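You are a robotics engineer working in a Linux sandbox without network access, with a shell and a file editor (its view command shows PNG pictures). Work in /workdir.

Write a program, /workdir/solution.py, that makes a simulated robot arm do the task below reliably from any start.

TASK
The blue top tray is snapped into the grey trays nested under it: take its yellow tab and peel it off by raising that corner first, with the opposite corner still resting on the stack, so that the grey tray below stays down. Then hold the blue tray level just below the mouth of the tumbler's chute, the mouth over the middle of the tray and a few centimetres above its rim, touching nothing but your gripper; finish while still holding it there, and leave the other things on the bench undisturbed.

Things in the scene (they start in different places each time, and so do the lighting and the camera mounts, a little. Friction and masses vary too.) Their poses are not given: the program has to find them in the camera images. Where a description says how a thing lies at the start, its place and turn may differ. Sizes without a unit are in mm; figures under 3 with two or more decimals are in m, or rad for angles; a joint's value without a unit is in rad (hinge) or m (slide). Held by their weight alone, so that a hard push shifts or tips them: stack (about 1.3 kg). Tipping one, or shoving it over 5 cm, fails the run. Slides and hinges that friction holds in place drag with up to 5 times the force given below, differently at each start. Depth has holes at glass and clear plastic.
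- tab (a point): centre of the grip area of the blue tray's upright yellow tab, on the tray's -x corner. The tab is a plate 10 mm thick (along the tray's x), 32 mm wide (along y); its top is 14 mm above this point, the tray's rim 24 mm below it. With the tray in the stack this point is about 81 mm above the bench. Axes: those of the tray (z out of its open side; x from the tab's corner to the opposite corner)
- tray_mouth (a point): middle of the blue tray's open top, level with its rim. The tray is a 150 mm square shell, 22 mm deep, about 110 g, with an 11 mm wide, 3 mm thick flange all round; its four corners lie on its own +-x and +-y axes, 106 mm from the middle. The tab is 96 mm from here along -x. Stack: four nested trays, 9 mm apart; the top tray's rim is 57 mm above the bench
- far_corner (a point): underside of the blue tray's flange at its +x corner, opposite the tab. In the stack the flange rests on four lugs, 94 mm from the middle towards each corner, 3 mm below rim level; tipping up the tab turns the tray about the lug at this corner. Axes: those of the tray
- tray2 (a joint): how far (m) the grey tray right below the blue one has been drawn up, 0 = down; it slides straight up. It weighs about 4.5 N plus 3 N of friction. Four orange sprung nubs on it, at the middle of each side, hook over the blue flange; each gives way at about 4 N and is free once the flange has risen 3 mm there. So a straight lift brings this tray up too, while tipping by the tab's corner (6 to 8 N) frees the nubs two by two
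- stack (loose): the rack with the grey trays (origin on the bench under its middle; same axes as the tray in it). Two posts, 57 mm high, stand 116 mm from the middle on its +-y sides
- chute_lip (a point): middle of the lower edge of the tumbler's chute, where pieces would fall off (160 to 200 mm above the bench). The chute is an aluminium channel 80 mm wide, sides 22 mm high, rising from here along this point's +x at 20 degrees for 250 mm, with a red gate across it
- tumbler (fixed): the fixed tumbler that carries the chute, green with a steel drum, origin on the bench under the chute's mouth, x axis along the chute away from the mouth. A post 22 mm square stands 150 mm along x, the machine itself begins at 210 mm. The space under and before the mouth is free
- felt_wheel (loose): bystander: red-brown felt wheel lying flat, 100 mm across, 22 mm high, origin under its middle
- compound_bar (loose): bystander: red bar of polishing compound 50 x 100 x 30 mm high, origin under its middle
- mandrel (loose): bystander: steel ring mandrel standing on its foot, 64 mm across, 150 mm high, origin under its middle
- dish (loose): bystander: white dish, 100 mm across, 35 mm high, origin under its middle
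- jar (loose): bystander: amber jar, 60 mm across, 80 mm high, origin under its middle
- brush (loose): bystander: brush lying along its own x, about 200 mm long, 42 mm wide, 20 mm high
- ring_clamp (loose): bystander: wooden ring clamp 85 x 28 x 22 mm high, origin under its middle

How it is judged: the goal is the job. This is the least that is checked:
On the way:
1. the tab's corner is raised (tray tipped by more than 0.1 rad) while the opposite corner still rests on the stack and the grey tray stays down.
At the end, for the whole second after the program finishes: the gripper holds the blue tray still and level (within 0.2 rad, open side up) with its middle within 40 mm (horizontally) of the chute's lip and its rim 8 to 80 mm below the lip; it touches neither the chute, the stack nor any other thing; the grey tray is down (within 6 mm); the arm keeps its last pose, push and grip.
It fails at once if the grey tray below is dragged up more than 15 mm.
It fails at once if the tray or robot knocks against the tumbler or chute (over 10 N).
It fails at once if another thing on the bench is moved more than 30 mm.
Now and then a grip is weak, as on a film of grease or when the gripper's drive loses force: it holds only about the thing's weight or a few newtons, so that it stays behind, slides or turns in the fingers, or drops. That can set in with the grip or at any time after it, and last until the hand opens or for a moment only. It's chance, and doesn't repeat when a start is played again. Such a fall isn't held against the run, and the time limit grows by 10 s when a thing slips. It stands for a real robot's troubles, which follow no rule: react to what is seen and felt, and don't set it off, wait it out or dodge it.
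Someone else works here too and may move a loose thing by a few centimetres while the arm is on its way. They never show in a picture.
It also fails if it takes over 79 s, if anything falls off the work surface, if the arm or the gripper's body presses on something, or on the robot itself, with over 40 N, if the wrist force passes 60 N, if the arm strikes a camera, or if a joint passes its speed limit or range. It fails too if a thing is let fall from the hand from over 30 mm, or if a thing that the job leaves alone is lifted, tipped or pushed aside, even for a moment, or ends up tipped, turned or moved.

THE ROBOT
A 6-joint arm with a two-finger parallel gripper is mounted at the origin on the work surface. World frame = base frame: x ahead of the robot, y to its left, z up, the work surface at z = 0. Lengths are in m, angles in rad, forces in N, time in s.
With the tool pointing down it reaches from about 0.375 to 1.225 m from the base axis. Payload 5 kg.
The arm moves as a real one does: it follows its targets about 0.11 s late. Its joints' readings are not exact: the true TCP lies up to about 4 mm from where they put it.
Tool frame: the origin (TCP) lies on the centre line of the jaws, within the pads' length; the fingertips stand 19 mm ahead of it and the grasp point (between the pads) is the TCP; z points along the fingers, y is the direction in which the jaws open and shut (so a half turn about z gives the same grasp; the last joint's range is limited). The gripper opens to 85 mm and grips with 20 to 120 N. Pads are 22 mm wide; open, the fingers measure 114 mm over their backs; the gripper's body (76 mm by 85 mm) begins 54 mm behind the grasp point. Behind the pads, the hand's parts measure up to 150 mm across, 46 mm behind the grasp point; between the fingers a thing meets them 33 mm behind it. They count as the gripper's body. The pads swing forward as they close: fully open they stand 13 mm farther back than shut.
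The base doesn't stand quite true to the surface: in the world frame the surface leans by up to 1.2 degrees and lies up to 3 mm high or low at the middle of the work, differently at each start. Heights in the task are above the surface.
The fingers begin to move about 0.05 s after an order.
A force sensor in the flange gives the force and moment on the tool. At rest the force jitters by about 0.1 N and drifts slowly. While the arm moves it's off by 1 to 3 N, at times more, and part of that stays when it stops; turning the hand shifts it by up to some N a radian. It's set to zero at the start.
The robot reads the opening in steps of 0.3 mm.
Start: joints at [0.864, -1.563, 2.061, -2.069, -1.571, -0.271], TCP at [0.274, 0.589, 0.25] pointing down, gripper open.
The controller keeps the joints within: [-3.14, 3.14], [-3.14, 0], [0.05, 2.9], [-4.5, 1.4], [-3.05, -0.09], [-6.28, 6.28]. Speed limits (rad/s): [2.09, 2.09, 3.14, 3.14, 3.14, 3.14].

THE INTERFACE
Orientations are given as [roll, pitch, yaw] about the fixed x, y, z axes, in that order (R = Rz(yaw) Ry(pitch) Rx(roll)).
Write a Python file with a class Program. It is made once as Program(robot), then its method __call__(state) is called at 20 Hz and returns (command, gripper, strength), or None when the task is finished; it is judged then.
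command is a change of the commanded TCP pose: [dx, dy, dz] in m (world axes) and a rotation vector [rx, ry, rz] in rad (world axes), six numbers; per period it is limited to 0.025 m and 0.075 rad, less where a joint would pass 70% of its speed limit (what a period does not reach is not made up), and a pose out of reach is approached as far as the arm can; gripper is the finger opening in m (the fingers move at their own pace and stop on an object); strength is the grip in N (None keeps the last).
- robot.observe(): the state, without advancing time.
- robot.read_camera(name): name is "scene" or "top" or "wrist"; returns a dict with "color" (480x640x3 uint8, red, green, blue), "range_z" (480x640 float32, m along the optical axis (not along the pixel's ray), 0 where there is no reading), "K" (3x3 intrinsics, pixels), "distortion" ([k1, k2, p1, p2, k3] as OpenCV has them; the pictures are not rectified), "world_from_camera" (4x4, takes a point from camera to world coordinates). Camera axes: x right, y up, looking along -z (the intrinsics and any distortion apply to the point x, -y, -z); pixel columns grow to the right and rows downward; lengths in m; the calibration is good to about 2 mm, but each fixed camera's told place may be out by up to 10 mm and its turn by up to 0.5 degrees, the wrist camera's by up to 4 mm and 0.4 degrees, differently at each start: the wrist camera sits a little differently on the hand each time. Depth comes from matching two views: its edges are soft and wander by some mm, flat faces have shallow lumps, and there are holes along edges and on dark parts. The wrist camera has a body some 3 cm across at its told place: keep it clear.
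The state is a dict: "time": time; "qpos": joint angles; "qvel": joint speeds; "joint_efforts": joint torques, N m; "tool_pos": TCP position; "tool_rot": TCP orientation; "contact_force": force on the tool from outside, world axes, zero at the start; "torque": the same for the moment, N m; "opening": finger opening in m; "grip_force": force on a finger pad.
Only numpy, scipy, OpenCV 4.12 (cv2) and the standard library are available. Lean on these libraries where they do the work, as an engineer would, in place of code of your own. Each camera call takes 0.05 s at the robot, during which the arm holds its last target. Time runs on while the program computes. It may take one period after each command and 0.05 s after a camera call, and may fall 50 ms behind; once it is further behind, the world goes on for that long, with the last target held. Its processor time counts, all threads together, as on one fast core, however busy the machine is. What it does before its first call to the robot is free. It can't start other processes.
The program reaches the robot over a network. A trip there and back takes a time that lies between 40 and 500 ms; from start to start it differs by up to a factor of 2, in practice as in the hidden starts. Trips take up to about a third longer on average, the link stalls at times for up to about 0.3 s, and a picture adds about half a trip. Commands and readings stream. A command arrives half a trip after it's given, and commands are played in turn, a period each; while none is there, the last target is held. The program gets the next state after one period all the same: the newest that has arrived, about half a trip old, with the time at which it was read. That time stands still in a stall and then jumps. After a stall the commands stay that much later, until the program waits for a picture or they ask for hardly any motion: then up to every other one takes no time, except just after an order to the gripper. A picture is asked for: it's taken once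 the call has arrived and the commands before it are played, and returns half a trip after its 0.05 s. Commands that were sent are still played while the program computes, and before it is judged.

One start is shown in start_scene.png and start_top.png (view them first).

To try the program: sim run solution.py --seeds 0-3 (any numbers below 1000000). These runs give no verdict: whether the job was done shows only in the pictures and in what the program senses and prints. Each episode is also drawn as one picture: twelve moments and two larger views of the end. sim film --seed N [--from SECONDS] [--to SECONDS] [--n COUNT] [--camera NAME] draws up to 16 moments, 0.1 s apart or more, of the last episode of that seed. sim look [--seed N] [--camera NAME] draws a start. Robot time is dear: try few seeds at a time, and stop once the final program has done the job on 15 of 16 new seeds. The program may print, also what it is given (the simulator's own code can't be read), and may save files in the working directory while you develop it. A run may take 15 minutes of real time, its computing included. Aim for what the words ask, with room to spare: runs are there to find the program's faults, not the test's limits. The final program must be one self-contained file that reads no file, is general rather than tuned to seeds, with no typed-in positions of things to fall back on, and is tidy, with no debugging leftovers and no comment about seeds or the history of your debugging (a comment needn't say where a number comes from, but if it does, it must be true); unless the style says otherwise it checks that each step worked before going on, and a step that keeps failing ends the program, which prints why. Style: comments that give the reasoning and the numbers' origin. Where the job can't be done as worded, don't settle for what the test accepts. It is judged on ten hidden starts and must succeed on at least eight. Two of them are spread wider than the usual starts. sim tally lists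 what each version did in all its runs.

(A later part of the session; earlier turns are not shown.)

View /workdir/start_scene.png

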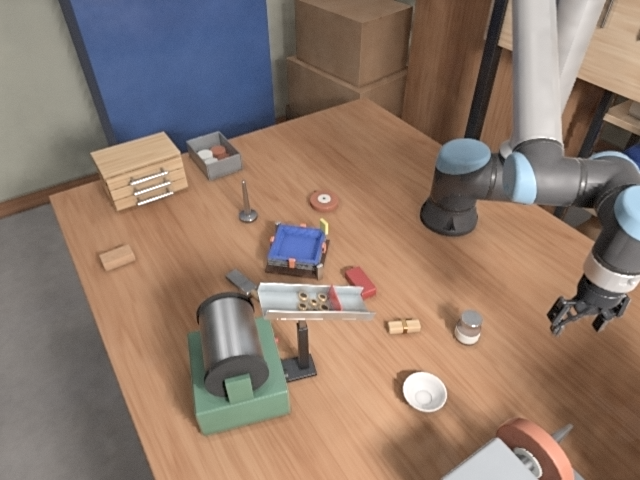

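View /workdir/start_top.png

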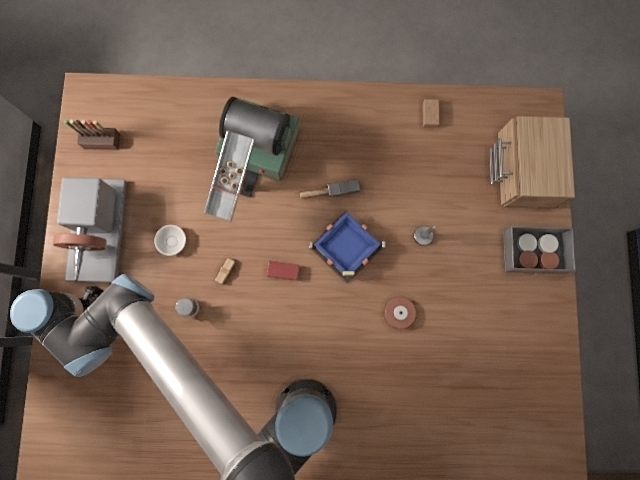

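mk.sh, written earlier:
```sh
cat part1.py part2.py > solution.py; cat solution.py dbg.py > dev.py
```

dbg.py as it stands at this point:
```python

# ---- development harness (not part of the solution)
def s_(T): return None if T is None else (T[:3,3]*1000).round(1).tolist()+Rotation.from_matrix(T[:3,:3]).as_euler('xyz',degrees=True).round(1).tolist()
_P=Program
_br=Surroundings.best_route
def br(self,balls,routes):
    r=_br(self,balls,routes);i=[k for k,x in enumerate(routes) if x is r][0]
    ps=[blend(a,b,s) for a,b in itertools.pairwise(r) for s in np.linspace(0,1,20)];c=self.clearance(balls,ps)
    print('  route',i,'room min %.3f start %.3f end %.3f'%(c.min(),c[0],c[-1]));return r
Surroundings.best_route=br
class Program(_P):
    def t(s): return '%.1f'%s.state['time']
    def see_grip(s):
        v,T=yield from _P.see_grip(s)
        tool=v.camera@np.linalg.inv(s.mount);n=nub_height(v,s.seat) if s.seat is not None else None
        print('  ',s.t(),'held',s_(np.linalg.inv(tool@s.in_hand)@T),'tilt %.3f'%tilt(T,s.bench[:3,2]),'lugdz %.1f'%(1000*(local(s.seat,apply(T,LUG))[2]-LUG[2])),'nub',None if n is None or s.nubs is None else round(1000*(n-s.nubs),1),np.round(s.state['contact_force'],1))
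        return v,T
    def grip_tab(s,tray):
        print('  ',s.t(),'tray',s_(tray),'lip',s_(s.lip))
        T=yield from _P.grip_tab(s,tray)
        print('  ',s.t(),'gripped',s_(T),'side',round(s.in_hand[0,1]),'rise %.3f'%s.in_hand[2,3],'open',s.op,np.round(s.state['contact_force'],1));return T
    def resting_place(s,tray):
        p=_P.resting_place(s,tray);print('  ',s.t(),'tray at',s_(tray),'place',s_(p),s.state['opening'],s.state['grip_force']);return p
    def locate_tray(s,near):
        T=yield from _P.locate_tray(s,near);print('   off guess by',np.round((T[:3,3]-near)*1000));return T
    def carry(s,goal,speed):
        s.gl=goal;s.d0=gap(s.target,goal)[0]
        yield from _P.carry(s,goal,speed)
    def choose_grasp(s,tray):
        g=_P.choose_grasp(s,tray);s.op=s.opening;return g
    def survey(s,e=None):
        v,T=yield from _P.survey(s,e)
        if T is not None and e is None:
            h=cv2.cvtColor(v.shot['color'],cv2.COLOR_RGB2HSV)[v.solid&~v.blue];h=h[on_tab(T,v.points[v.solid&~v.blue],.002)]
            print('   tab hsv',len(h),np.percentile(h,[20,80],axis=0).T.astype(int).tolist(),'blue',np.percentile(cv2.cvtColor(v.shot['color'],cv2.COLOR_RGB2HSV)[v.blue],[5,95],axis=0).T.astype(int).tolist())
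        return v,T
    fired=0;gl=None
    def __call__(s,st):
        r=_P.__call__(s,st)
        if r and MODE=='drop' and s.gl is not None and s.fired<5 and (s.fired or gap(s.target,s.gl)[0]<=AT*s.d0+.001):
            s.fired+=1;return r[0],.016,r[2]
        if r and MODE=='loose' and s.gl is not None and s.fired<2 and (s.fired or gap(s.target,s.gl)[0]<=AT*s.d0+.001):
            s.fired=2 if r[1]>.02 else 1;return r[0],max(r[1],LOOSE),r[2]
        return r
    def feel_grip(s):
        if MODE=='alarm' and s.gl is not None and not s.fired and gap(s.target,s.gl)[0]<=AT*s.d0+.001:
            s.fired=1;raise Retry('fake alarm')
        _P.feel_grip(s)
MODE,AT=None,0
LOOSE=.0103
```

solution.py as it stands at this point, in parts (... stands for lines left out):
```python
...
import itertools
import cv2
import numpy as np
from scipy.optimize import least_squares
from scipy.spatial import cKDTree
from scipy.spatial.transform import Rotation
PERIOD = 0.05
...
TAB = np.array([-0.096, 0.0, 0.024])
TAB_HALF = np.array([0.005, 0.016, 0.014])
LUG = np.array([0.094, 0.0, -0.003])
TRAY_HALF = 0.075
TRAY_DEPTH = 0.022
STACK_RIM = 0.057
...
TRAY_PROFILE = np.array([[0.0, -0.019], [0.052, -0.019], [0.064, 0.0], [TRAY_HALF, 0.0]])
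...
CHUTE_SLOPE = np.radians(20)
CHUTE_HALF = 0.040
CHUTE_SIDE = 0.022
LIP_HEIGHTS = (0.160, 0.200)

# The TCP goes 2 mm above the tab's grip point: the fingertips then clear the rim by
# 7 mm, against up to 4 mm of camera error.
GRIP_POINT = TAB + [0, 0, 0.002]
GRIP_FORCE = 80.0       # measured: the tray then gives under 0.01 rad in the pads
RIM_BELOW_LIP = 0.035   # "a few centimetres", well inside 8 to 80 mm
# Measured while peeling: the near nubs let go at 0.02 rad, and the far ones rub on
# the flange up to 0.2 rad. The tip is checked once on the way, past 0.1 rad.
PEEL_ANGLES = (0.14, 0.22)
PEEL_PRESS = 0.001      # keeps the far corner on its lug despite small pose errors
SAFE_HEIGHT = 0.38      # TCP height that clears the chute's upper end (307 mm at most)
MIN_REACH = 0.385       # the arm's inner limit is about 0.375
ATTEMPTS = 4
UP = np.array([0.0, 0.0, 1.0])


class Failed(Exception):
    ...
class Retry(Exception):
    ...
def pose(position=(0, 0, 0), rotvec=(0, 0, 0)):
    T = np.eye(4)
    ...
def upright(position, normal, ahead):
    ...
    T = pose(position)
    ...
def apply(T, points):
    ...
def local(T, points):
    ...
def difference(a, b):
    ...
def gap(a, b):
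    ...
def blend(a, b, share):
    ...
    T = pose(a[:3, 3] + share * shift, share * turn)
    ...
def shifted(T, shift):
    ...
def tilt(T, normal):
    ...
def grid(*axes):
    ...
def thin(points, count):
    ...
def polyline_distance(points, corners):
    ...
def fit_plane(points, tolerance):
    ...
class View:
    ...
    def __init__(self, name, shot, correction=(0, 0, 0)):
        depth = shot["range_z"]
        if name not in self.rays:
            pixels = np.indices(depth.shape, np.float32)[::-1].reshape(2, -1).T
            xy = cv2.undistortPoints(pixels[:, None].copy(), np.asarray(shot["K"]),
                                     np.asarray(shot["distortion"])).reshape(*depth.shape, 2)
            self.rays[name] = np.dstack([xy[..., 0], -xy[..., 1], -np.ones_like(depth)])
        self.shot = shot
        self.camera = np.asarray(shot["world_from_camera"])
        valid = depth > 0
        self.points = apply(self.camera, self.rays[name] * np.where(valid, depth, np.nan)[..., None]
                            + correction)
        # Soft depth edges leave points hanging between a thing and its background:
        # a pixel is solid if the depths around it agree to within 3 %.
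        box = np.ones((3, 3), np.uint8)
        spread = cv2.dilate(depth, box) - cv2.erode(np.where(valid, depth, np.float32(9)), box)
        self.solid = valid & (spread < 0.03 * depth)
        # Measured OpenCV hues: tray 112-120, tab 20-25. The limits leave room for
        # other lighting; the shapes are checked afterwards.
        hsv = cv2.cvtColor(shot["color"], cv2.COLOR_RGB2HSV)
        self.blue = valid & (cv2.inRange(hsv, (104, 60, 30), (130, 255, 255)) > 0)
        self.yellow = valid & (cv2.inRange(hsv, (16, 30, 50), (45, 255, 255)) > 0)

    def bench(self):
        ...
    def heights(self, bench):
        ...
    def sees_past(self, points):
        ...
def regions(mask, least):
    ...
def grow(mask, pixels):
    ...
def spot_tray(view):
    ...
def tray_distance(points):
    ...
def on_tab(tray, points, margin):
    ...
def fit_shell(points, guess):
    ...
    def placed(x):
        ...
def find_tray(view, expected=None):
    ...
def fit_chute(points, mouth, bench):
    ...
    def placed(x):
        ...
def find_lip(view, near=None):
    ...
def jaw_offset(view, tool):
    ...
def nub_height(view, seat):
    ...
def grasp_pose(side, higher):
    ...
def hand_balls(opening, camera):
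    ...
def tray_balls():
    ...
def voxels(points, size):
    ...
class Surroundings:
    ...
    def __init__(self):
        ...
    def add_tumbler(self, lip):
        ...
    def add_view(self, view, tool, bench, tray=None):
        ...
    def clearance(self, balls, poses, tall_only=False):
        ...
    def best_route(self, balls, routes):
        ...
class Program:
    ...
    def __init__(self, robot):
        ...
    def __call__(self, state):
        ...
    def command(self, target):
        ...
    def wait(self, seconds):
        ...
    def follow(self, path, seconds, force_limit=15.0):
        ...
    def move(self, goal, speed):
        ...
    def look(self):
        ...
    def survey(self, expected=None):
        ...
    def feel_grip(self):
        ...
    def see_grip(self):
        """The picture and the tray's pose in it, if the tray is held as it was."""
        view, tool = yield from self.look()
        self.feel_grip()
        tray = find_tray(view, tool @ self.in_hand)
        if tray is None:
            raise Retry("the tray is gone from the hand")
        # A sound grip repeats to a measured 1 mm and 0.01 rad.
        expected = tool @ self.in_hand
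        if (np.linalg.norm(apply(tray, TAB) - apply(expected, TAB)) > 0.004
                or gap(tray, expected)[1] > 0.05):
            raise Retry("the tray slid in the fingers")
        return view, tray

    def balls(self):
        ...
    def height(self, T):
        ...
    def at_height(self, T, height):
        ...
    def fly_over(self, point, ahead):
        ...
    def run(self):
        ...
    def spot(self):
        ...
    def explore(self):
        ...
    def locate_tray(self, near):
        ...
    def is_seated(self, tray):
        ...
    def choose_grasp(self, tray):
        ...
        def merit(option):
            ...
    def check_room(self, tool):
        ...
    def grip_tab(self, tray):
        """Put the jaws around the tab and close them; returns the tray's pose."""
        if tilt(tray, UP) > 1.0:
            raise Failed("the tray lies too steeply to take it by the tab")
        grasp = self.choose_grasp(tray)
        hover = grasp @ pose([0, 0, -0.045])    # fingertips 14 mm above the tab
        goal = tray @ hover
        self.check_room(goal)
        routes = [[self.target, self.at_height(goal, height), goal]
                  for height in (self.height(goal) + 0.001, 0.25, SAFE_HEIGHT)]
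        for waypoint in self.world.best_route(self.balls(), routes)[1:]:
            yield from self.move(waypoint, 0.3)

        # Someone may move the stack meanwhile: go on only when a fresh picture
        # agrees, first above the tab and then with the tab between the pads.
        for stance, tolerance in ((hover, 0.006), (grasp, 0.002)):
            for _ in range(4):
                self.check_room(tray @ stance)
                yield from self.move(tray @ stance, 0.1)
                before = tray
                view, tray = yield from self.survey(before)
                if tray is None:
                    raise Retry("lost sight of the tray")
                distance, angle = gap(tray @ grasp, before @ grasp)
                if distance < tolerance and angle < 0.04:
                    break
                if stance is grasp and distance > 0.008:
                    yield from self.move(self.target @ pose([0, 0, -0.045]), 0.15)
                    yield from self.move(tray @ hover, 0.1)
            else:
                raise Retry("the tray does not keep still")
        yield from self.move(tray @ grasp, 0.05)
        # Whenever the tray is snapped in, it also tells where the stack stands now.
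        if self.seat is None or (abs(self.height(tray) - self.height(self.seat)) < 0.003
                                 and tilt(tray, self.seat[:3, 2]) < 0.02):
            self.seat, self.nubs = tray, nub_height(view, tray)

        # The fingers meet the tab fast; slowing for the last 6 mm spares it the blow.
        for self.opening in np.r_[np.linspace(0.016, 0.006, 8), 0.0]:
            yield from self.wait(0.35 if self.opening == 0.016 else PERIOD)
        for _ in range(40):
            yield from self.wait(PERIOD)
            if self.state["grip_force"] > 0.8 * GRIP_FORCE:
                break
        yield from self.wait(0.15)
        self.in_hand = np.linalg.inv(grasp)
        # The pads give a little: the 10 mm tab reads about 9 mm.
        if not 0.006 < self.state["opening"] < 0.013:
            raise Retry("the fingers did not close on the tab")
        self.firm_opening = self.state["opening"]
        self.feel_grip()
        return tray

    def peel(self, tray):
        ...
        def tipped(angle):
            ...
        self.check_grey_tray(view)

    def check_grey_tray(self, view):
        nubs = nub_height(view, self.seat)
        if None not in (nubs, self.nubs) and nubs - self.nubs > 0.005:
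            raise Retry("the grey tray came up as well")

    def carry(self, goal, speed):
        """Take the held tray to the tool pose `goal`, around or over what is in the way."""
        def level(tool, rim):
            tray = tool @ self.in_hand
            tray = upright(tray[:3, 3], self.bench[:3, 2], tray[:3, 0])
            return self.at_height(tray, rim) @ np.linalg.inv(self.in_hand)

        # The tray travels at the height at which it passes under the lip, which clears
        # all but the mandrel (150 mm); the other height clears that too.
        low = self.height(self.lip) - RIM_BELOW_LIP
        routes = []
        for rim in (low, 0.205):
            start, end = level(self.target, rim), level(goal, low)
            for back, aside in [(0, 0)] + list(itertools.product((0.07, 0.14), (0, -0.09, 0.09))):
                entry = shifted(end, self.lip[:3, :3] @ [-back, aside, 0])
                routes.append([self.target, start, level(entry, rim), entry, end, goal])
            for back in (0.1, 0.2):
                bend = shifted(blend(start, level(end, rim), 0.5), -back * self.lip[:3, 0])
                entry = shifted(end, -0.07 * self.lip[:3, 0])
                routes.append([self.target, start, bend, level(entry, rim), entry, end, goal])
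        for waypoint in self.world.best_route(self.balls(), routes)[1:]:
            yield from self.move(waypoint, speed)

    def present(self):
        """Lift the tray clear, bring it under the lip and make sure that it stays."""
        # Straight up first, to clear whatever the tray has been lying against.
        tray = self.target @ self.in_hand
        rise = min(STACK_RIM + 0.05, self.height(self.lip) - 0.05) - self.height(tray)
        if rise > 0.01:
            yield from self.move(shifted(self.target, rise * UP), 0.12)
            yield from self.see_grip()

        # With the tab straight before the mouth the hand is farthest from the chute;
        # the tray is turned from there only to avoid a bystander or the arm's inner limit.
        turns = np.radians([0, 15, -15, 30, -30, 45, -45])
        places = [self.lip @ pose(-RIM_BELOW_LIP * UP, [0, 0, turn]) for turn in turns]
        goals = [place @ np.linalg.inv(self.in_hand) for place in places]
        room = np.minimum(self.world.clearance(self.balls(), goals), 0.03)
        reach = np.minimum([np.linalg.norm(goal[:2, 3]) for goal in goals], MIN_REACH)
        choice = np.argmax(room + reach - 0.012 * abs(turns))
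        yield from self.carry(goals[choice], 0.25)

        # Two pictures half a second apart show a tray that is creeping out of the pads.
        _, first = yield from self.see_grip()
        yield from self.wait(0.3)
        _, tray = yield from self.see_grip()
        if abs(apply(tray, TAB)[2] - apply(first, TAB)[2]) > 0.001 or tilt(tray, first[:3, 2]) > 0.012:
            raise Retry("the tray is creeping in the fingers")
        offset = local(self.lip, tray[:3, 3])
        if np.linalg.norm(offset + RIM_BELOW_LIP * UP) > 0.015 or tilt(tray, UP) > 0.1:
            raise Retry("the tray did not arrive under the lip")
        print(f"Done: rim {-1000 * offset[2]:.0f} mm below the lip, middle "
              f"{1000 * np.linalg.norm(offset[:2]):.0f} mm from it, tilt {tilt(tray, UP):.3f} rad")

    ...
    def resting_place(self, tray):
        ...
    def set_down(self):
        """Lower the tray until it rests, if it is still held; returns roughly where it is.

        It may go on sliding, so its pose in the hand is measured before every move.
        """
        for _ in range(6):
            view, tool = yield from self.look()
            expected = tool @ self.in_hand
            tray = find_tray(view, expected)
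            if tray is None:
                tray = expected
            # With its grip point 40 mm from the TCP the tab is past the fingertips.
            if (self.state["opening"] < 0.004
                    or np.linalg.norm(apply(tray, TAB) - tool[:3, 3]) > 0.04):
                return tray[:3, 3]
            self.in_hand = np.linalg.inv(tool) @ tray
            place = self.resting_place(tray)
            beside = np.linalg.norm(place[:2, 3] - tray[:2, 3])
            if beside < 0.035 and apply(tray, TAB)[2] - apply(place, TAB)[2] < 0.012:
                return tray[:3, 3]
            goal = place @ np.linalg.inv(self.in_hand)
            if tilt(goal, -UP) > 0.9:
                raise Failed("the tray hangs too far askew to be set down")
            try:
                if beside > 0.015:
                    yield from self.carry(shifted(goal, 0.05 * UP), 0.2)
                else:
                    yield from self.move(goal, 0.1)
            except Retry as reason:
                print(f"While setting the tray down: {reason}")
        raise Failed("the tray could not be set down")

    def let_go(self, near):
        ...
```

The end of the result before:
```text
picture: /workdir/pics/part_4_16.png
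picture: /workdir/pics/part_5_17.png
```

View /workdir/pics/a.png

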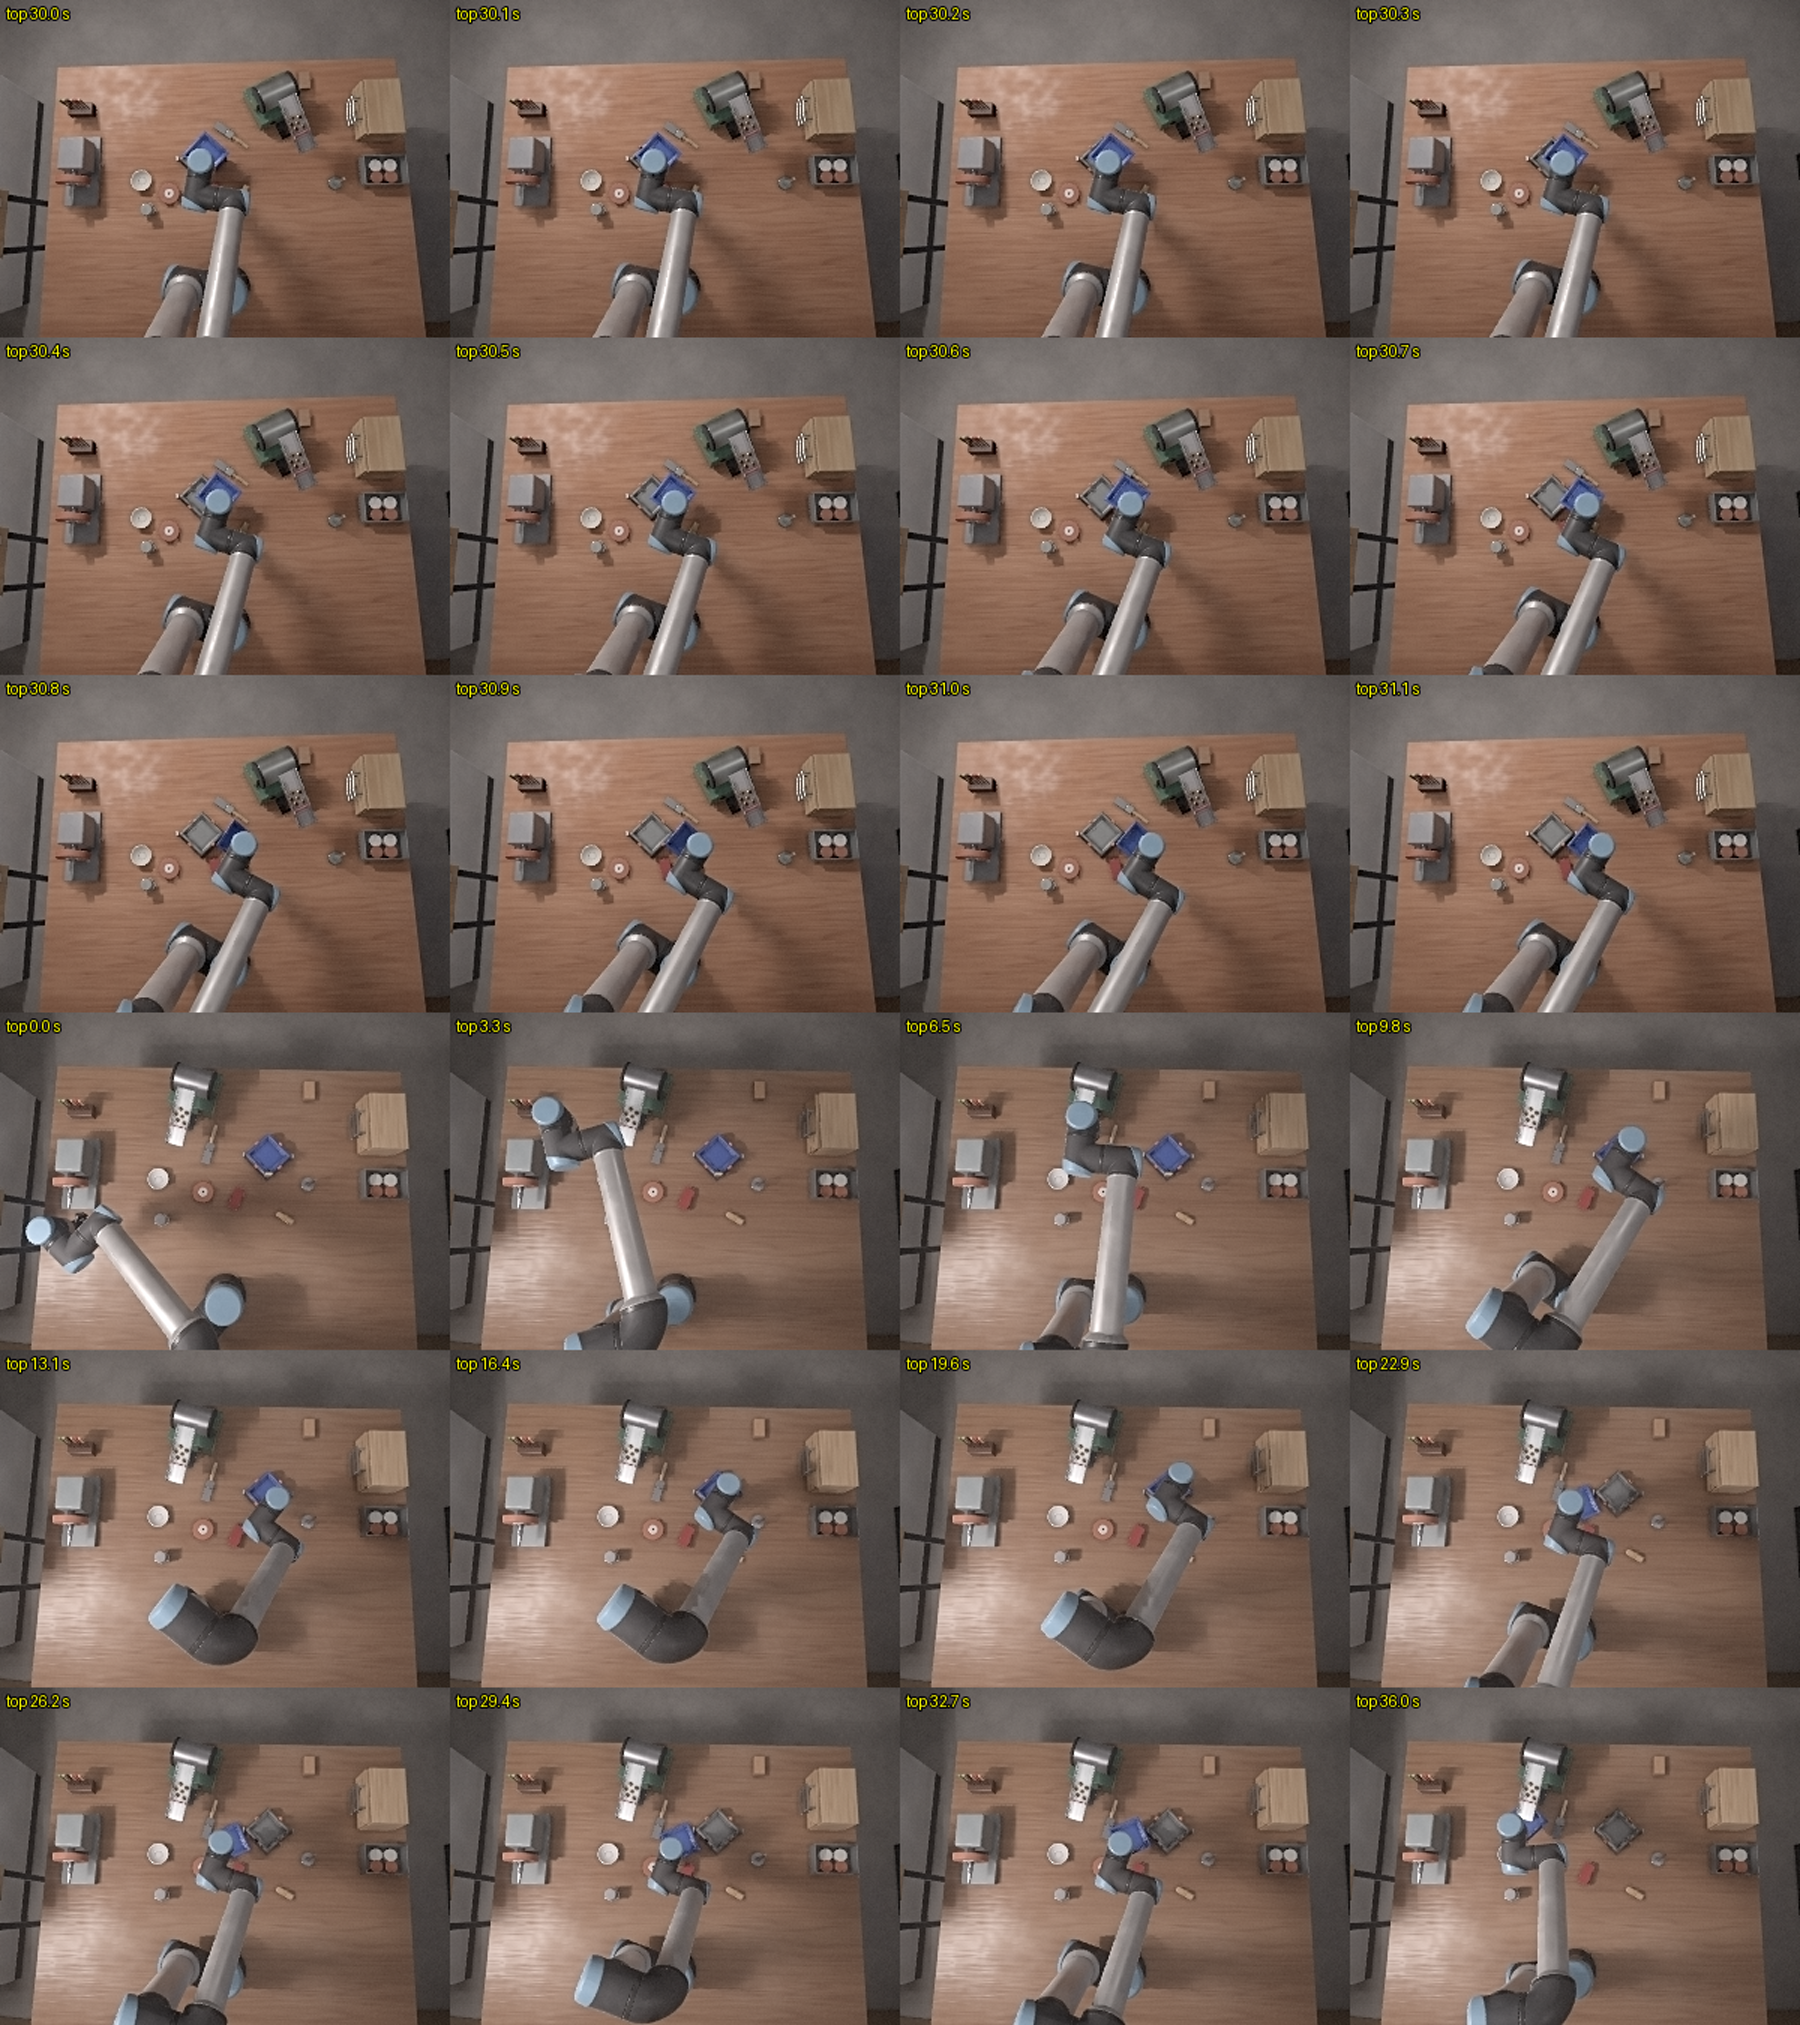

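```bash
cd /workdir; python3 - <<'E'
def rep(s,a,b):
    assert s.count(a)==1,a
    return s.replace(a,b)
s=open('part1.py').read()
s=rep(s,"tray 112-120, tab 20-25","tray 112-120, tab 18-25")
s=rep(s,"(16, 30, 50)","(14, 30, 50)")
s=rep(s,"SAFE_HEIGHT = ","CARRY_SPEED = 0.17      # slow, so that a tray that slips out is not thrown at things\nSAFE_HEIGHT = ")
open('part1.py','w').write(s)
s=open('part2.py').read()
s=rep(s,"def carry(self, goal, speed):","def carry(self, goal):")
s=rep(s,"self.move(waypoint, speed)","self.move(waypoint, CARRY_SPEED)")
s=rep(s,"self.carry(goals[choice], 0.25)","self.carry(goals[choice])")
s=rep(s,"0.05 * UP), 0.2)","0.05 * UP))")
s=rep(s,'''        for self.opening in np.r_[np.linspace(0.016, 0.006, 8), 0.0]:
            yield from self.wait(0.35 if self.opening == 0.016 else PERIOD)
        for _ in range(40):
''','''        self.opening = 0.016
        yield from self.wait(0.35)
        for opening in np.linspace(0.015, 0.006, 7):
            self.opening = opening
            yield from self.wait(PERIOD)
        self.opening = 0.0
        for _ in range(40):
''')
s=rep(s,'''        tray = find_tray(view, tool @ self.in_hand)
        if tray is None:
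            raise Retry("the tray is gone from the hand")
        # A sound grip repeats to a measured 1 mm and 0.01 rad.
        expected = tool @ self.in_hand
''','''        expected = tool @ self.in_hand
        tray = find_tray(view, expected)
        if tray is None:
            raise Retry("the tray is gone from the hand")
        # A sound grip was measured to stay within about 2 mm and 0.015 rad.
''')
s=rep(s,"0.0\n","0.0\n") if False else s
open('part2.py','w').write(s)
s=open('part1.py').read()
s=rep(s,"gives under 0.01 rad in the pads","gives about 0.01 rad while peeling")
open('part1.py','w').write(s)
s=open('dbg.py').read()
s=s.replace("goal,speed","goal").replace("*1000));return T","*1000))\n        if MODE=='moved': T=T@pose([.04*np.cos(AT),.04*np.sin(AT),0],[0,0,.2])\n        return T")
open('dbg.py','w').write(s)
E
F='grep -vE "held|drawn|printed|hsv"'
sh mk.sh moved 3.14; sim run dev.py --seeds 20 | eval $F; sh mk.sh moved -0.8; sim run dev.py --seeds 21 | eval $F; cat solution.py
```

```text
seed 20: ran (29.05 s, 0.72 s of it while the program computed)
  peaks (forces smoothed over 0.04 s; joint_speed as a share of its limit): {'wrist_N': 9.69, 'joint_speed': 0.43}
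       off guess by [-3. 18.  5.]
       8.8 tray [523.7, 74.9, 57.6, -0.7, -0.2, -9.0] lip [631.2, -282.3, 201.3, -0.8, -0.1, 34.9]
      route 0 room min 0.050 start 0.050 end 0.050
       15.7 gripped [564.1, 60.1, 57.5, -0.6, -0.3, -20.1] side 1 rise 0.026 open 0.06 [-5.7  0.7  7.9]
      route 3 room min 0.015 start 0.015 end 0.029
    Done: rim 35 mm below the lip, middle 1 mm from it, tilt 0.012 rad
1 run
seed 21: ran (24.21 s, 0.32 s of it while the program computed)
  peaks (forces smoothed over 0.04 s; joint_speed as a share of its limit): {'wrist_N': 7.24, 'joint_speed': 0.51}
       off guess by [-12.   0.  11.]
       6.5 tray [544.6, -208.5, 61.4, -0.6, 1.0, -14.7] lip [569.9, 187.2, 198.9, -0.0, 1.3, 12.8]
      route 0 room min 0.050 start 0.050 end 0.050
       13.0 gripped [533.0, -172.2, 60.4, -0.6, 0.8, -25.3] side 1 rise 0.026 open 0.06 [-2.7  0.4  6.1]
      route 2 room min 0.017 start 0.017 end 0.026
    Done: rim 35 mm below the lip, middle 1 mm from it, tilt 0.020 rad
1 run
"""Peel the blue tray off its stack and hold it under the tumbler's chute.

Plan: the top camera finds tray and chute roughly; the wrist camera measures
them closely and maps what stands in between. The hand pinches the tab from
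above, swings the tray about the lug under the far corner, lifts it out and
carries it under the lip. The grip is watched throughout, by the finger opening
and by the tray's pose in the wrist picture; a tray that slips is taken anew.

Units are m, rad, N, s. Poses are 4x4 matrices. Part sizes are those of the task
description unless a comment says that they were measured.
"""
import itertools

import cv2
import numpy as np
from scipy.optimize import least_squares
from scipy.spatial import cKDTree
from scipy.spatial.transform import Rotation

PERIOD = 0.05

# Tray, in its own frame (origin in the middle of the mouth, x away from the tab).
TAB = np.array([-0.096, 0.0, 0.024])
TAB_HALF = np.array([0.005, 0.016, 0.014])
LUG = np.array([0.094, 0.0, -0.003])
TRAY_HALF = 0.075
TRAY_DEPTH = 0.022
STACK_RIM = 0.057
# Inner surface as (distance from the middle towards a side, height): floor, wall,
# flange. The floor and the foot of the wall were measured with the wrist camera.
TRAY_PROFILE = np.array([[0.0, -0.019], [0.052, -0.019], [0.064, 0.0], [TRAY_HALF, 0.0]])

# Chute, in the lip's frame (x level, along the chute away from the mouth).
CHUTE_SLOPE = np.radians(20)
CHUTE_HALF = 0.040
CHUTE_SIDE = 0.022
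LIP_HEIGHTS = (0.160, 0.200)

# The TCP goes 2 mm above the tab's grip point: the fingertips then clear the rim by
# 7 mm, against up to 4 mm of camera error.
GRIP_POINT = TAB + [0, 0, 0.002]
GRIP_FORCE = 80.0       # measured: the tray then gives about 0.01 rad while peeling
RIM_BELOW_LIP = 0.035   # "a few centimetres", well inside 8 to 80 mm
# Measured while peeling: the near nubs let go at 0.02 rad, and the far ones rub on
# the flange up to 0.2 rad. The tip is checked once on the way, past 0.1 rad.
PEEL_ANGLES = (0.14, 0.22)
PEEL_PRESS = 0.001      # keeps the far corner on its lug despite small pose errors
CARRY_SPEED = 0.17      # slow, so that a tray that slips out is not thrown at things
SAFE_HEIGHT = 0.38      # TCP height that clears the chute's upper end (307 mm at most)
MIN_REACH = 0.385       # the arm's inner limit is about 0.375
ATTEMPTS = 4
UP = np.array([0.0, 0.0, 1.0])


class Failed(Exception):
    """A step cannot be done; the message says why."""


class Retry(Exception):
    """A step went wrong in a way that taking the tray anew may mend."""


# ---------------------------------------------------------------- geometry

def pose(position=(0, 0, 0), rotvec=(0, 0, 0)):
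    T = np.eye(4)
    T[:3, :3] = Rotation.from_rotvec(rotvec).as_matrix()
    T[:3, 3] = position
    return T


def upright(position, normal, ahead):
    """The pose with z along `normal` and x as near to `ahead` as that allows."""
    T = pose(position)
    T[:3, :3] = Rotation.align_vectors([normal, ahead], [[0, 0, 1], [1, 0, 0]],
                                       weights=[np.inf, 1])[0].as_matrix()
    return T


def apply(T, points):
    return points @ T[:3, :3].T + T[:3, 3]


def local(T, points):
    return (points - T[:3, 3]) @ T[:3, :3]


def difference(a, b):
    """Shift and rotation vector, in world axes, that take pose a to pose b."""
    return b[:3, 3] - a[:3, 3], Rotation.from_matrix(b[:3, :3] @ a[:3, :3].T).as_rotvec()


def gap(a, b):
    """Distance and angle between two poses."""
    return tuple(np.linalg.norm(part) for part in difference(a, b))


def blend(a, b, share):
    shift, turn = difference(a, b)
    T = pose(a[:3, 3] + share * shift, share * turn)
    T[:3, :3] = T[:3, :3] @ a[:3, :3]
    return T


def shifted(T, shift):
    return pose(shift) @ T


def tilt(T, normal):
    return np.arccos(np.clip(T[:3, 2] @ normal, -1, 1))


def grid(*axes):
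    return np.array(list(itertools.product(*axes)), float)


def thin(points, count):
    return points[::max(1, len(points) // count)]


def polyline_distance(points, corners):
    """Distance of 2-D points from a polyline."""
    start, edge = corners[:-1], np.diff(corners, axis=0)
    offset = points[:, None] - start
    along = np.clip((offset * edge).sum(2) / (edge * edge).sum(1), 0, 1)
    return np.linalg.norm(offset - along[..., None] * edge, axis=2).min(1)


def fit_plane(points, tolerance):
    """Centre and upward normal of the plane that most points lie on (RANSAC)."""
    points = thin(points, 2000)
    a, b, c = points[np.random.default_rng(0).integers(len(points), size=(3, 100))]
    normals = np.cross(b - a, c - a)
    lengths = np.linalg.norm(normals, axis=1)
    close = abs(points @ normals.T - (a * normals).sum(1)) < tolerance * lengths
    inliers = close[:, close.sum(0).argmax()]
    for _ in range(2):
        centre = points[inliers].mean(0)
        normal = np.linalg.svd(points[inliers] - centre, full_matrices=False)[2][2]
        inliers = abs((points - centre) @ normal) < tolerance
    return centre, normal * np.sign(normal[2])


# -------------------------------------------------------------- perception

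class View:
    """One picture as world points (NaN without depth) with masks over them."""

    rays = {}

    def __init__(self, name, shot, correction=(0, 0, 0)):
        depth = shot["range_z"]
        if name not in self.rays:
            pixels = np.indices(depth.shape, np.float32)[::-1].reshape(2, -1).T
            xy = cv2.undistortPoints(pixels[:, None].copy(), np.asarray(shot["K"]),
                                     np.asarray(shot["distortion"])).reshape(*depth.shape, 2)
            self.rays[name] = np.dstack([xy[..., 0], -xy[..., 1], -np.ones_like(depth)])
        self.shot = shot
        self.camera = np.asarray(shot["world_from_camera"])
        valid = depth > 0
        self.points = apply(self.camera, self.rays[name] * np.where(valid, depth, np.nan)[..., None]
                            + correction)
        # Soft depth edges leave points hanging between a thing and its background:
        # a pixel is solid if the depths around it agree to within 3 %.
        box = np.ones((3, 3), np.uint8)
        spread = cv2.dilate(depth, box) - cv2.erode(np.where(valid, depth, np.float32(9)), box)
        self.solid = valid & (spread < 0.03 * depth)
        # Measured OpenCV hues: tray 112-120, tab 18-25. The limits leave room for
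        # other lighting; the shapes are checked afterwards.
        hsv = cv2.cvtColor(shot["color"], cv2.COLOR_RGB2HSV)
        self.blue = valid & (cv2.inRange(hsv, (104, 60, 30), (130, 255, 255)) > 0)
        self.yellow = valid & (cv2.inRange(hsv, (14, 30, 50), (45, 255, 255)) > 0)

    def bench(self):
        """Pose of the bench as this picture shows it, z along its normal."""
        points = self.points[::4, ::4].reshape(-1, 3)
        centre, normal = fit_plane(points[abs(points[:, 2]) < 0.05], 0.005)
        return upright(centre, normal, [1, 0, 0])

    def heights(self, bench):
        return (self.points - bench[:3, 3]) @ bench[:3, 2]

    def sees_past(self, points):
        """Which world points lie in space that this picture shows to be empty."""
        inside = local(self.camera, points) * [1, -1, -1]
        pixels = cv2.projectPoints(inside, np.zeros(3), np.zeros(3), np.asarray(self.shot["K"]),
                                   np.asarray(self.shot["distortion"]))[0][:, 0]
        # The nearest depth within 4 pixels, so that edges and thin things survive.
        depth = cv2.erode(self.shot["range_z"], np.ones((9, 9), np.uint8))
        shown = (np.all((pixels > 0) & (pixels < depth.shape[::-1]), axis=1)
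                 & (inside[:, 2] > np.linalg.norm(inside[:, :2], axis=1)))
        columns, rows = pixels[shown].astype(int).T
        shown[shown] = depth[rows, columns] > inside[shown, 2] + 0.015
        return shown


def regions(mask, least):
    """Connected parts of a mask with at least `least` pixels, largest first."""
    _, labels, stats, _ = cv2.connectedComponentsWithStats(mask.astype(np.uint8))
    areas = stats[1:, cv2.CC_STAT_AREA]
    return [labels == i + 1 for i in np.argsort(-areas) if areas[i] >= least]


def grow(mask, pixels):
    return cv2.dilate(mask.astype(np.uint8), np.ones((2 * pixels + 1,) * 2, np.uint8)) > 0


def spot_tray(view):
    """Rough middle of the tray in a fixed camera's picture, or None."""
    heights = view.heights(view.bench())
    # The robot's joint caps and the furniture behind the bench are blue as well.
    reach = np.linalg.norm(view.points[..., :2], axis=2)
    found = regions(view.blue & (heights > -0.02) & (heights < 0.15)
                    & (reach > 0.25) & (reach < 1.1), 150)
    return np.median(view.points[found[0]], axis=0) if found else None


def tray_distance(points):
    """Distance of points, given in the tray's frame, from its inner surface."""
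    to_side = (abs(points[:, 0]) + abs(points[:, 1])) / np.sqrt(2)
    return polyline_distance(np.c_[to_side, points[:, 2]], TRAY_PROFILE)


def on_tab(tray, points, margin):
    return np.all(abs(local(tray, points) - TAB) < TAB_HALF + margin, axis=1)


def fit_shell(points, guess):
    """Tray pose that best explains blue points, and the share within 2 mm of it."""
    def placed(x):
        return guess @ pose(x[:3], x[3:])
    fit = least_squares(lambda x: tray_distance(local(placed(x), points)), np.zeros(6),
                        loss="soft_l1", f_scale=0.001, x_scale=[1, 1, 1, 10, 10, 10], max_nfev=30)
    return placed(fit.x), np.mean(fit.fun < 0.002)


def find_tray(view, expected=None):
    """Tray pose in a wrist picture, or None. `expected` is tried before a search."""
    # A finger or the chute may cut the tray's image into several parts.
    found = [view.points[part & view.solid] for part in regions(view.blue, 500)]
    if not found or len(found[0]) < 1000:
        return None
    points = np.vstack(found)
    points = thin(points[np.linalg.norm(points - np.median(found[0], axis=0), axis=1) < 0.17], 1000)
    tray, score = fit_shell(points, expected) if expected is not None else (None, 0)
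    if score < 0.85:
        # The floor is the largest flat part. The shell repeats every quarter turn,
        # so three turns 30 degrees apart include one that is close enough.
        centre, normal = fit_plane(points, 0.002)
        start = upright(centre - TRAY_PROFILE[0, 1] * normal, normal, [1, 0, 0])
        tray, score = max((fit_shell(points, start @ pose(rotvec=[0, 0, turn]))
                           for turn in np.radians([0, 30, 60])), key=lambda fit: fit[1])
    if score < 0.75:
        return None
    turns = [tray @ pose(rotvec=[0, 0, i * np.pi / 2]) for i in range(4)]
    if expected is not None:
        # A tray that has hardly turned keeps its corners, even if the fingers hide the tab.
        same = min(turns, key=lambda T: gap(T, expected)[1])
        if gap(same, expected)[0] < 0.03 and gap(same, expected)[1] < 0.3:
            return same
    # The corner with something yellow standing on it is -x.
    yellow = view.points[view.yellow & view.solid]
    counts = [np.sum(on_tab(T, yellow, 0.004)) for T in turns]
    return turns[np.argmax(counts)] if max(counts) >= 30 else None


def fit_chute(points, mouth, bench):
    """Lip pose from raised points near `mouth`, or None if they are not the chute."""
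    points = thin(points[np.linalg.norm(points[:, :2] - mouth[:2], axis=1) < 0.17], 1500)
    if len(points) < 100:
        return None
    # The channel's floor is its largest flat part, and leans towards the mouth.
    centre, normal = fit_plane(points, 0.005)
    guess = upright(centre, bench[:3, 2], bench[:3, 2] - normal)
    section = np.array([[-CHUTE_HALF, CHUTE_SIDE], [-CHUTE_HALF, 0], [CHUTE_HALF, 0],
                        [CHUTE_HALF, CHUTE_SIDE]])
    slope = pose(rotvec=[0, -CHUTE_SLOPE, 0])

    def placed(x):
        return guess @ pose([0, x[0], x[1]], [0, 0, x[2]]) @ slope
    fit = least_squares(lambda x: polyline_distance(local(placed(x), points)[:, 1:], section),
                        np.zeros(3), loss="soft_l1", f_scale=0.002, x_scale=[1, 1, 10])
    channel, inliers = placed(fit.x), fit.fun < 0.008
    end = np.percentile(local(channel, points[inliers])[:, 0], 0.5)
    lip = channel @ pose([end, 0, 0]) @ np.linalg.inv(slope)
    height = local(bench, lip[:3, 3])[2]
    plausible = LIP_HEIGHTS[0] - 0.02 < height < LIP_HEIGHTS[1] + 0.02
    return lip if plausible and inliers.mean() > 0.6 else None


def find_lip(view, near=None):
    """Lip pose in a picture from above, or None; `near` is a rough lip pose."""
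    bench = view.bench()
    heights = view.heights(bench)
    # The channel spans 160 to 307 mm in height. What is higher, or near the base,
    # is the robot.
    robot = grow(heights > 0.33, 4) | (np.linalg.norm(view.points[..., :2], axis=2) < 0.3)
    parts = regions((heights > LIP_HEIGHTS[0] - 0.02) & ~robot, 300)
    # The tumbler is the tallest thing on the bench.
    for part in sorted(parts, key=lambda part: -np.sum(heights[part] > 0.22)):
        points = view.points[part & view.solid]
        if len(points) < 100:
            continue
        if near is None:
            # The mouth sticks out farthest from the bulk of drum and channel.
            away = np.linalg.norm(points[:, :2] - np.median(points[:, :2], axis=0), axis=1)
            mouth = np.median(points[away > np.percentile(away, 97)], axis=0)
        else:
            mouth = near[:3, 3]
        lip = fit_chute(points, mouth, bench)
        if lip is not None:
            return lip
    return None


def jaw_offset(view, tool):
    """How far along tool y the picture puts the middle between the pads."""
    points = local(tool, view.points[view.solid])
    pads = points[(abs(points[:, 0]) < 0.016) & (abs(points[:, 1]) < 0.06)
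                  & (points[:, 2] > -0.016) & (points[:, 2] < 0.004), 1]
< truncated lines 339-622 >
...ool_pos"], turn)
        # The camera's told place is out by up to 4 mm. Along the jaws that would make
        # the closing fingers shove the stack, so measure it against the pads.
        view = View("wrist", self.robot.read_camera("wrist"))
        self.mount = np.linalg.inv(self.target) @ view.camera
        self.correction = -np.clip(jaw_offset(view, self.target), -0.006, 0.006) * self.mount[1, :3]

        for name in ("top", "scene", "top"):
            view = View(name, self.robot.read_camera(name))
            rough = find_lip(view)
            if rough is not None:
                break
        else:
            raise Failed("neither fixed camera shows the chute")
        self.bench = view.bench()
        near = spot_tray(view)
        if near is None:
            near = self.spot()

        # At the mandrel's height a wrist picture covers some 15 cm to either side. Start
        # beyond the left end of the tray's way, which is where the arm comes from.
        point = max(near, rough[:3, 3], key=lambda end: end[1]) + [0, 0.15, 0]
        yield from self.fly_over(point, point * [1, 1, 0])
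        view, tool = yield from self.look()
        self.world.add_view(view, tool, view.bench())

        # The fixed cameras can be 25 mm out, too much for passing under the lip.
        for step_on in (0.0, 0.04, -0.04):
            yield from self.fly_over(apply(rough, np.array([step_on, 0, 0])), rough[:3, 0])
            view, tool = yield from self.look()
            self.lip = find_lip(view, rough)
            if self.lip is not None and gap(self.lip, rough)[0] < 0.06:
                break
        else:
            raise Failed("the wrist camera does not show the chute's lip")
        self.bench = view.bench()
        self.world.add_tumbler(self.lip)
        self.world.add_view(view, tool, self.bench)

        way = near - self.lip[:3, 3]
        for share in np.linspace(0, 1, 2 + int(np.linalg.norm(way[:2]) / 0.25))[1:-1]:
            point = self.lip[:3, 3] + share * way
            yield from self.fly_over(point, point * [1, 1, 0])
            yield from self.survey()
        return near

    def locate_tray(self, near):
        """The tray's pose, seen from above."""
        for back in (0.0, 0.09, None):
            if back is None:
                # Not where it was last known: clear the fixed cameras' view and ask them.
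                yield from self.move(self.at_height(self.home, SAFE_HEIGHT), 0.4)
                near, back = self.spot(), 0.04
            ahead = near * [1, 1, 0] / np.linalg.norm(near[:2])
            yield from self.fly_over(near - back * ahead, ahead)
            _, tray = yield from self.survey()
            if tray is not None:
                return tray
        raise Failed("the blue tray does not show with its open side and tab up")

    def is_seated(self, tray):
        """Whether the tray lies in the stack, snapped in or resting on the nubs."""
        rise = self.height(tray) - self.height(self.seat)
        return -0.008 < rise < 0.018 and tilt(tray, self.seat[:3, 2]) < 0.2

    def choose_grasp(self, tray):
        """The grasp that leaves the hand most room; also sets the opening for it."""
        def merit(option):
            side, higher, opening = option
            tool = tray @ grasp_pose(side, higher)
            balls = hand_balls(opening, self.mount[:3, 3])
            way_in = [tool @ pose([0, 0, -back]) for back in np.arange(0, 0.061, 0.015)]
            # The fingertips always come close to what the tray lies on, so room
            # counts for them up to 8 mm and for the rest of the hand up to 30 mm.
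            tips = balls[:, 2] > -0.03
            short = (max(0, 0.008 - self.world.clearance(balls[tips], way_in).min())
                     + max(0, 0.03 - self.world.clearance(balls[~tips], way_in).min()))
            # Other things being equal: a short turn, a deep grip, and jaws wide enough
            # to miss the tab even if it has just been moved.
            return -short - 0.002 * gap(tool, self.target)[1] - 0.3 * higher + 0.02 * opening
        options = itertools.product((1, -1), (0, 0.01), (0.06, 0.03, 0.02))
        side, higher, self.opening = max(options, key=merit)
        return grasp_pose(side, higher)

    def check_room(self, tool):
        # The balls are a few mm larger than the hand.
        if self.world.clearance(self.balls(), [tool])[0] < -0.003:
            raise Retry("there is no room for the hand at the tab")

    def grip_tab(self, tray):
        """Put the jaws around the tab and close them; returns the tray's pose."""
        if tilt(tray, UP) > 1.0:
            raise Failed("the tray lies too steeply to take it by the tab")
        grasp = self.choose_grasp(tray)
        hover = grasp @ pose([0, 0, -0.045])    # fingertips 14 mm above the tab
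        goal = tray @ hover
        self.check_room(goal)
        routes = [[self.target, self.at_height(goal, height), goal]
                  for height in (self.height(goal) + 0.001, 0.25, SAFE_HEIGHT)]
        for waypoint in self.world.best_route(self.balls(), routes)[1:]:
            yield from self.move(waypoint, 0.3)

        # Someone may move the stack meanwhile: go on only when a fresh picture
        # agrees, first above the tab and then with the tab between the pads.
        for stance, tolerance in ((hover, 0.006), (grasp, 0.002)):
            for _ in range(4):
                self.check_room(tray @ stance)
                yield from self.move(tray @ stance, 0.1)
                before = tray
                view, tray = yield from self.survey(before)
                if tray is None:
                    raise Retry("lost sight of the tray")
                distance, angle = gap(tray @ grasp, before @ grasp)
                if distance < tolerance and angle < 0.04:
                    break
                if stance is grasp and distance > 0.008:
                    yield from self.move(self.target @ pose([0, 0, -0.045]), 0.15)
                    yield from self.move(tray @ hover, 0.1)
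            else:
                raise Retry("the tray does not keep still")
        yield from self.move(tray @ grasp, 0.05)
        # Whenever the tray is snapped in, it also tells where the stack stands now.
        if self.seat is None or (abs(self.height(tray) - self.height(self.seat)) < 0.003
                                 and tilt(tray, self.seat[:3, 2]) < 0.02):
            self.seat, self.nubs = tray, nub_height(view, tray)

        # The fingers meet the tab fast; slowing for the last 6 mm spares it the blow.
        self.opening = 0.016
        yield from self.wait(0.35)
        for opening in np.linspace(0.015, 0.006, 7):
            self.opening = opening
            yield from self.wait(PERIOD)
        self.opening = 0.0
        for _ in range(40):
            yield from self.wait(PERIOD)
            if self.state["grip_force"] > 0.8 * GRIP_FORCE:
                break
        yield from self.wait(0.15)
        self.in_hand = np.linalg.inv(grasp)
        # The pads give a little: the 10 mm tab reads about 9 mm.
        if not 0.006 < self.state["opening"] < 0.013:
            raise Retry("the fingers did not close on the tab")
        self.firm_opening = self.state["opening"]
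        self.feel_grip()
        return tray

    def peel(self, tray):
        """Swing the tray about its far lug until all nubs are free, then lift it out."""
        grasp = np.linalg.inv(self.in_hand)

        def tipped(angle):
            press = PEEL_PRESS * min(1, angle / PEEL_ANGLES[0])
            return tray @ pose(LUG - press * UP, [0, angle, 0]) @ pose(-LUG) @ grasp

        first, last = PEEL_ANGLES
        # 6 to 8 N are expected at the tab.
        yield from self.follow(lambda share: tipped(first * share), 2.0, force_limit=25)
        view, seen = yield from self.see_grip()
        if tilt(seen, tray[:3, 2]) < 0.11 or local(tray, apply(seen, LUG))[2] > LUG[2] + 0.004:
            raise Retry("the tray did not tip about its far corner")
        self.check_grey_tray(view)
        yield from self.follow(lambda share: tipped(first + (last - first) * share), 0.8,
                               force_limit=25)
        # Still tipped, so that the near nubs cannot catch again; 35 mm takes the
        # tray's 22 mm of depth out of the stack.
        yield from self.move(shifted(self.target, 0.035 * tray[:3, 2]), 0.06)
        view, _ = yield from self.see_grip()
        self.check_grey_tray(view)

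    def check_grey_tray(self, view):
        nubs = nub_height(view, self.seat)
        if None not in (nubs, self.nubs) and nubs - self.nubs > 0.005:
            raise Retry("the grey tray came up as well")

    def carry(self, goal):
        """Take the held tray to the tool pose `goal`, around or over what is in the way."""
        def level(tool, rim):
            tray = tool @ self.in_hand
            tray = upright(tray[:3, 3], self.bench[:3, 2], tray[:3, 0])
            return self.at_height(tray, rim) @ np.linalg.inv(self.in_hand)

        # The tray travels at the height at which it passes under the lip, which clears
        # all but the mandrel (150 mm); the other height clears that too.
        low = self.height(self.lip) - RIM_BELOW_LIP
        routes = []
        for rim in (low, 0.205):
            start, end = level(self.target, rim), level(goal, low)
            for back, aside in [(0, 0)] + list(itertools.product((0.07, 0.14), (0, -0.09, 0.09))):
                entry = shifted(end, self.lip[:3, :3] @ [-back, aside, 0])
                routes.append([self.target, start, level(entry, rim), entry, end, goal])
            for back in (0.1, 0.2):
                bend = shifted(blend(start, level(end, rim), 0.5), -back * self.lip[:3, 0])
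                entry = shifted(end, -0.07 * self.lip[:3, 0])
                routes.append([self.target, start, bend, level(entry, rim), entry, end, goal])
        for waypoint in self.world.best_route(self.balls(), routes)[1:]:
            yield from self.move(waypoint, CARRY_SPEED)

    def present(self):
        """Lift the tray clear, bring it under the lip and make sure that it stays."""
        # Straight up first, to clear whatever the tray has been lying against.
        tray = self.target @ self.in_hand
        rise = min(STACK_RIM + 0.05, self.height(self.lip) - 0.05) - self.height(tray)
        if rise > 0.01:
            yield from self.move(shifted(self.target, rise * UP), 0.12)
            yield from self.see_grip()

        # With the tab straight before the mouth the hand is farthest from the chute;
        # the tray is turned from there only to avoid a bystander or the arm's inner limit.
        turns = np.radians([0, 15, -15, 30, -30, 45, -45])
        places = [self.lip @ pose(-RIM_BELOW_LIP * UP, [0, 0, turn]) for turn in turns]
        goals = [place @ np.linalg.inv(self.in_hand) for place in places]
        room = np.minimum(self.world.clearance(self.balls(), goals), 0.03)
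        reach = np.minimum([np.linalg.norm(goal[:2, 3]) for goal in goals], MIN_REACH)
        choice = np.argmax(room + reach - 0.012 * abs(turns))
        yield from self.carry(goals[choice])

        # Two pictures half a second apart show a tray that is creeping out of the pads.
        _, first = yield from self.see_grip()
        yield from self.wait(0.3)
        _, tray = yield from self.see_grip()
        if abs(apply(tray, TAB)[2] - apply(first, TAB)[2]) > 0.001 or tilt(tray, first[:3, 2]) > 0.012:
            raise Retry("the tray is creeping in the fingers")
        offset = local(self.lip, tray[:3, 3])
        if np.linalg.norm(offset + RIM_BELOW_LIP * UP) > 0.015 or tilt(tray, UP) > 0.1:
            raise Retry("the tray did not arrive under the lip")
        print(f"Done: rim {-1000 * offset[2]:.0f} mm below the lip, middle "
              f"{1000 * np.linalg.norm(offset[:2]):.0f} mm from it, tilt {tilt(tray, UP):.3f} rad")

    # ---- recovery

    def resting_place(self, tray):
        """The nearest pose in which the held tray can be left and taken again."""
        grasp = np.linalg.inv(self.in_hand)
        # On the stack it is left on top of the nubs, a measured 8 mm above its seat.
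        places = [self.seat @ pose(0.008 * UP)]
        level = upright(tray[:3, 3], self.bench[:3, 2], tray[:3, 0])
        level = self.at_height(level, TRAY_DEPTH + 0.004)
        steps = np.arange(-0.21, 0.211, 0.03)
        spots = [shifted(level, shift) for shift in grid(steps, steps, [0])]
        bare = cKDTree(self.world.bare[:, :2])
        room = self.world.clearance(self.balls(), [spot @ grasp for spot in spots])
        outline = tray_balls()[:, :3]
        places += [spot for spot, free in zip(spots, room)
                   if free > 0.02 and np.linalg.norm(apply(spot, TAB)[:2]) > MIN_REACH + 0.02
                   and bare.query(apply(spot, outline)[:, :2])[0].max() < 0.04]
        return min(places, key=lambda place: np.linalg.norm(place[:2, 3] - tray[:2, 3]))

    def set_down(self):
        """Lower the tray until it rests, if it is still held; returns roughly where it is.

        It may go on sliding, so its pose in the hand is measured before every move.
        """
        for _ in range(6):
            view, tool = yield from self.look()
            expected = tool @ self.in_hand
            tray = find_tray(view, expected)
            if tray is None:
                tray = expected
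            # With its grip point 40 mm from the TCP the tab is past the fingertips.
            if (self.state["opening"] < 0.004
                    or np.linalg.norm(apply(tray, TAB) - tool[:3, 3]) > 0.04):
                return tray[:3, 3]
            self.in_hand = np.linalg.inv(tool) @ tray
            place = self.resting_place(tray)
            beside = np.linalg.norm(place[:2, 3] - tray[:2, 3])
            if beside < 0.035 and apply(tray, TAB)[2] - apply(place, TAB)[2] < 0.012:
                return tray[:3, 3]
            goal = place @ np.linalg.inv(self.in_hand)
            if tilt(goal, -UP) > 0.9:
                raise Failed("the tray hangs too far askew to be set down")
            try:
                if beside > 0.015:
                    yield from self.carry(shifted(goal, 0.05 * UP))
                else:
                    yield from self.move(goal, 0.1)
            except Retry as reason:
                print(f"While setting the tray down: {reason}")
        raise Failed("the tray could not be set down")

    def let_go(self, near):
        """Empty the hand and draw it back; returns roughly where the tray is."""
        self.firm_opening = None
        if self.in_hand is not None:
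            near = yield from self.set_down()
            self.in_hand = None
            self.opening = 0.022    # just clear of the tab, as things may lie close by
            yield from self.wait(0.5)
        yield from self.move(self.target @ pose([0, 0, -0.045]), 0.15)
        return near
```

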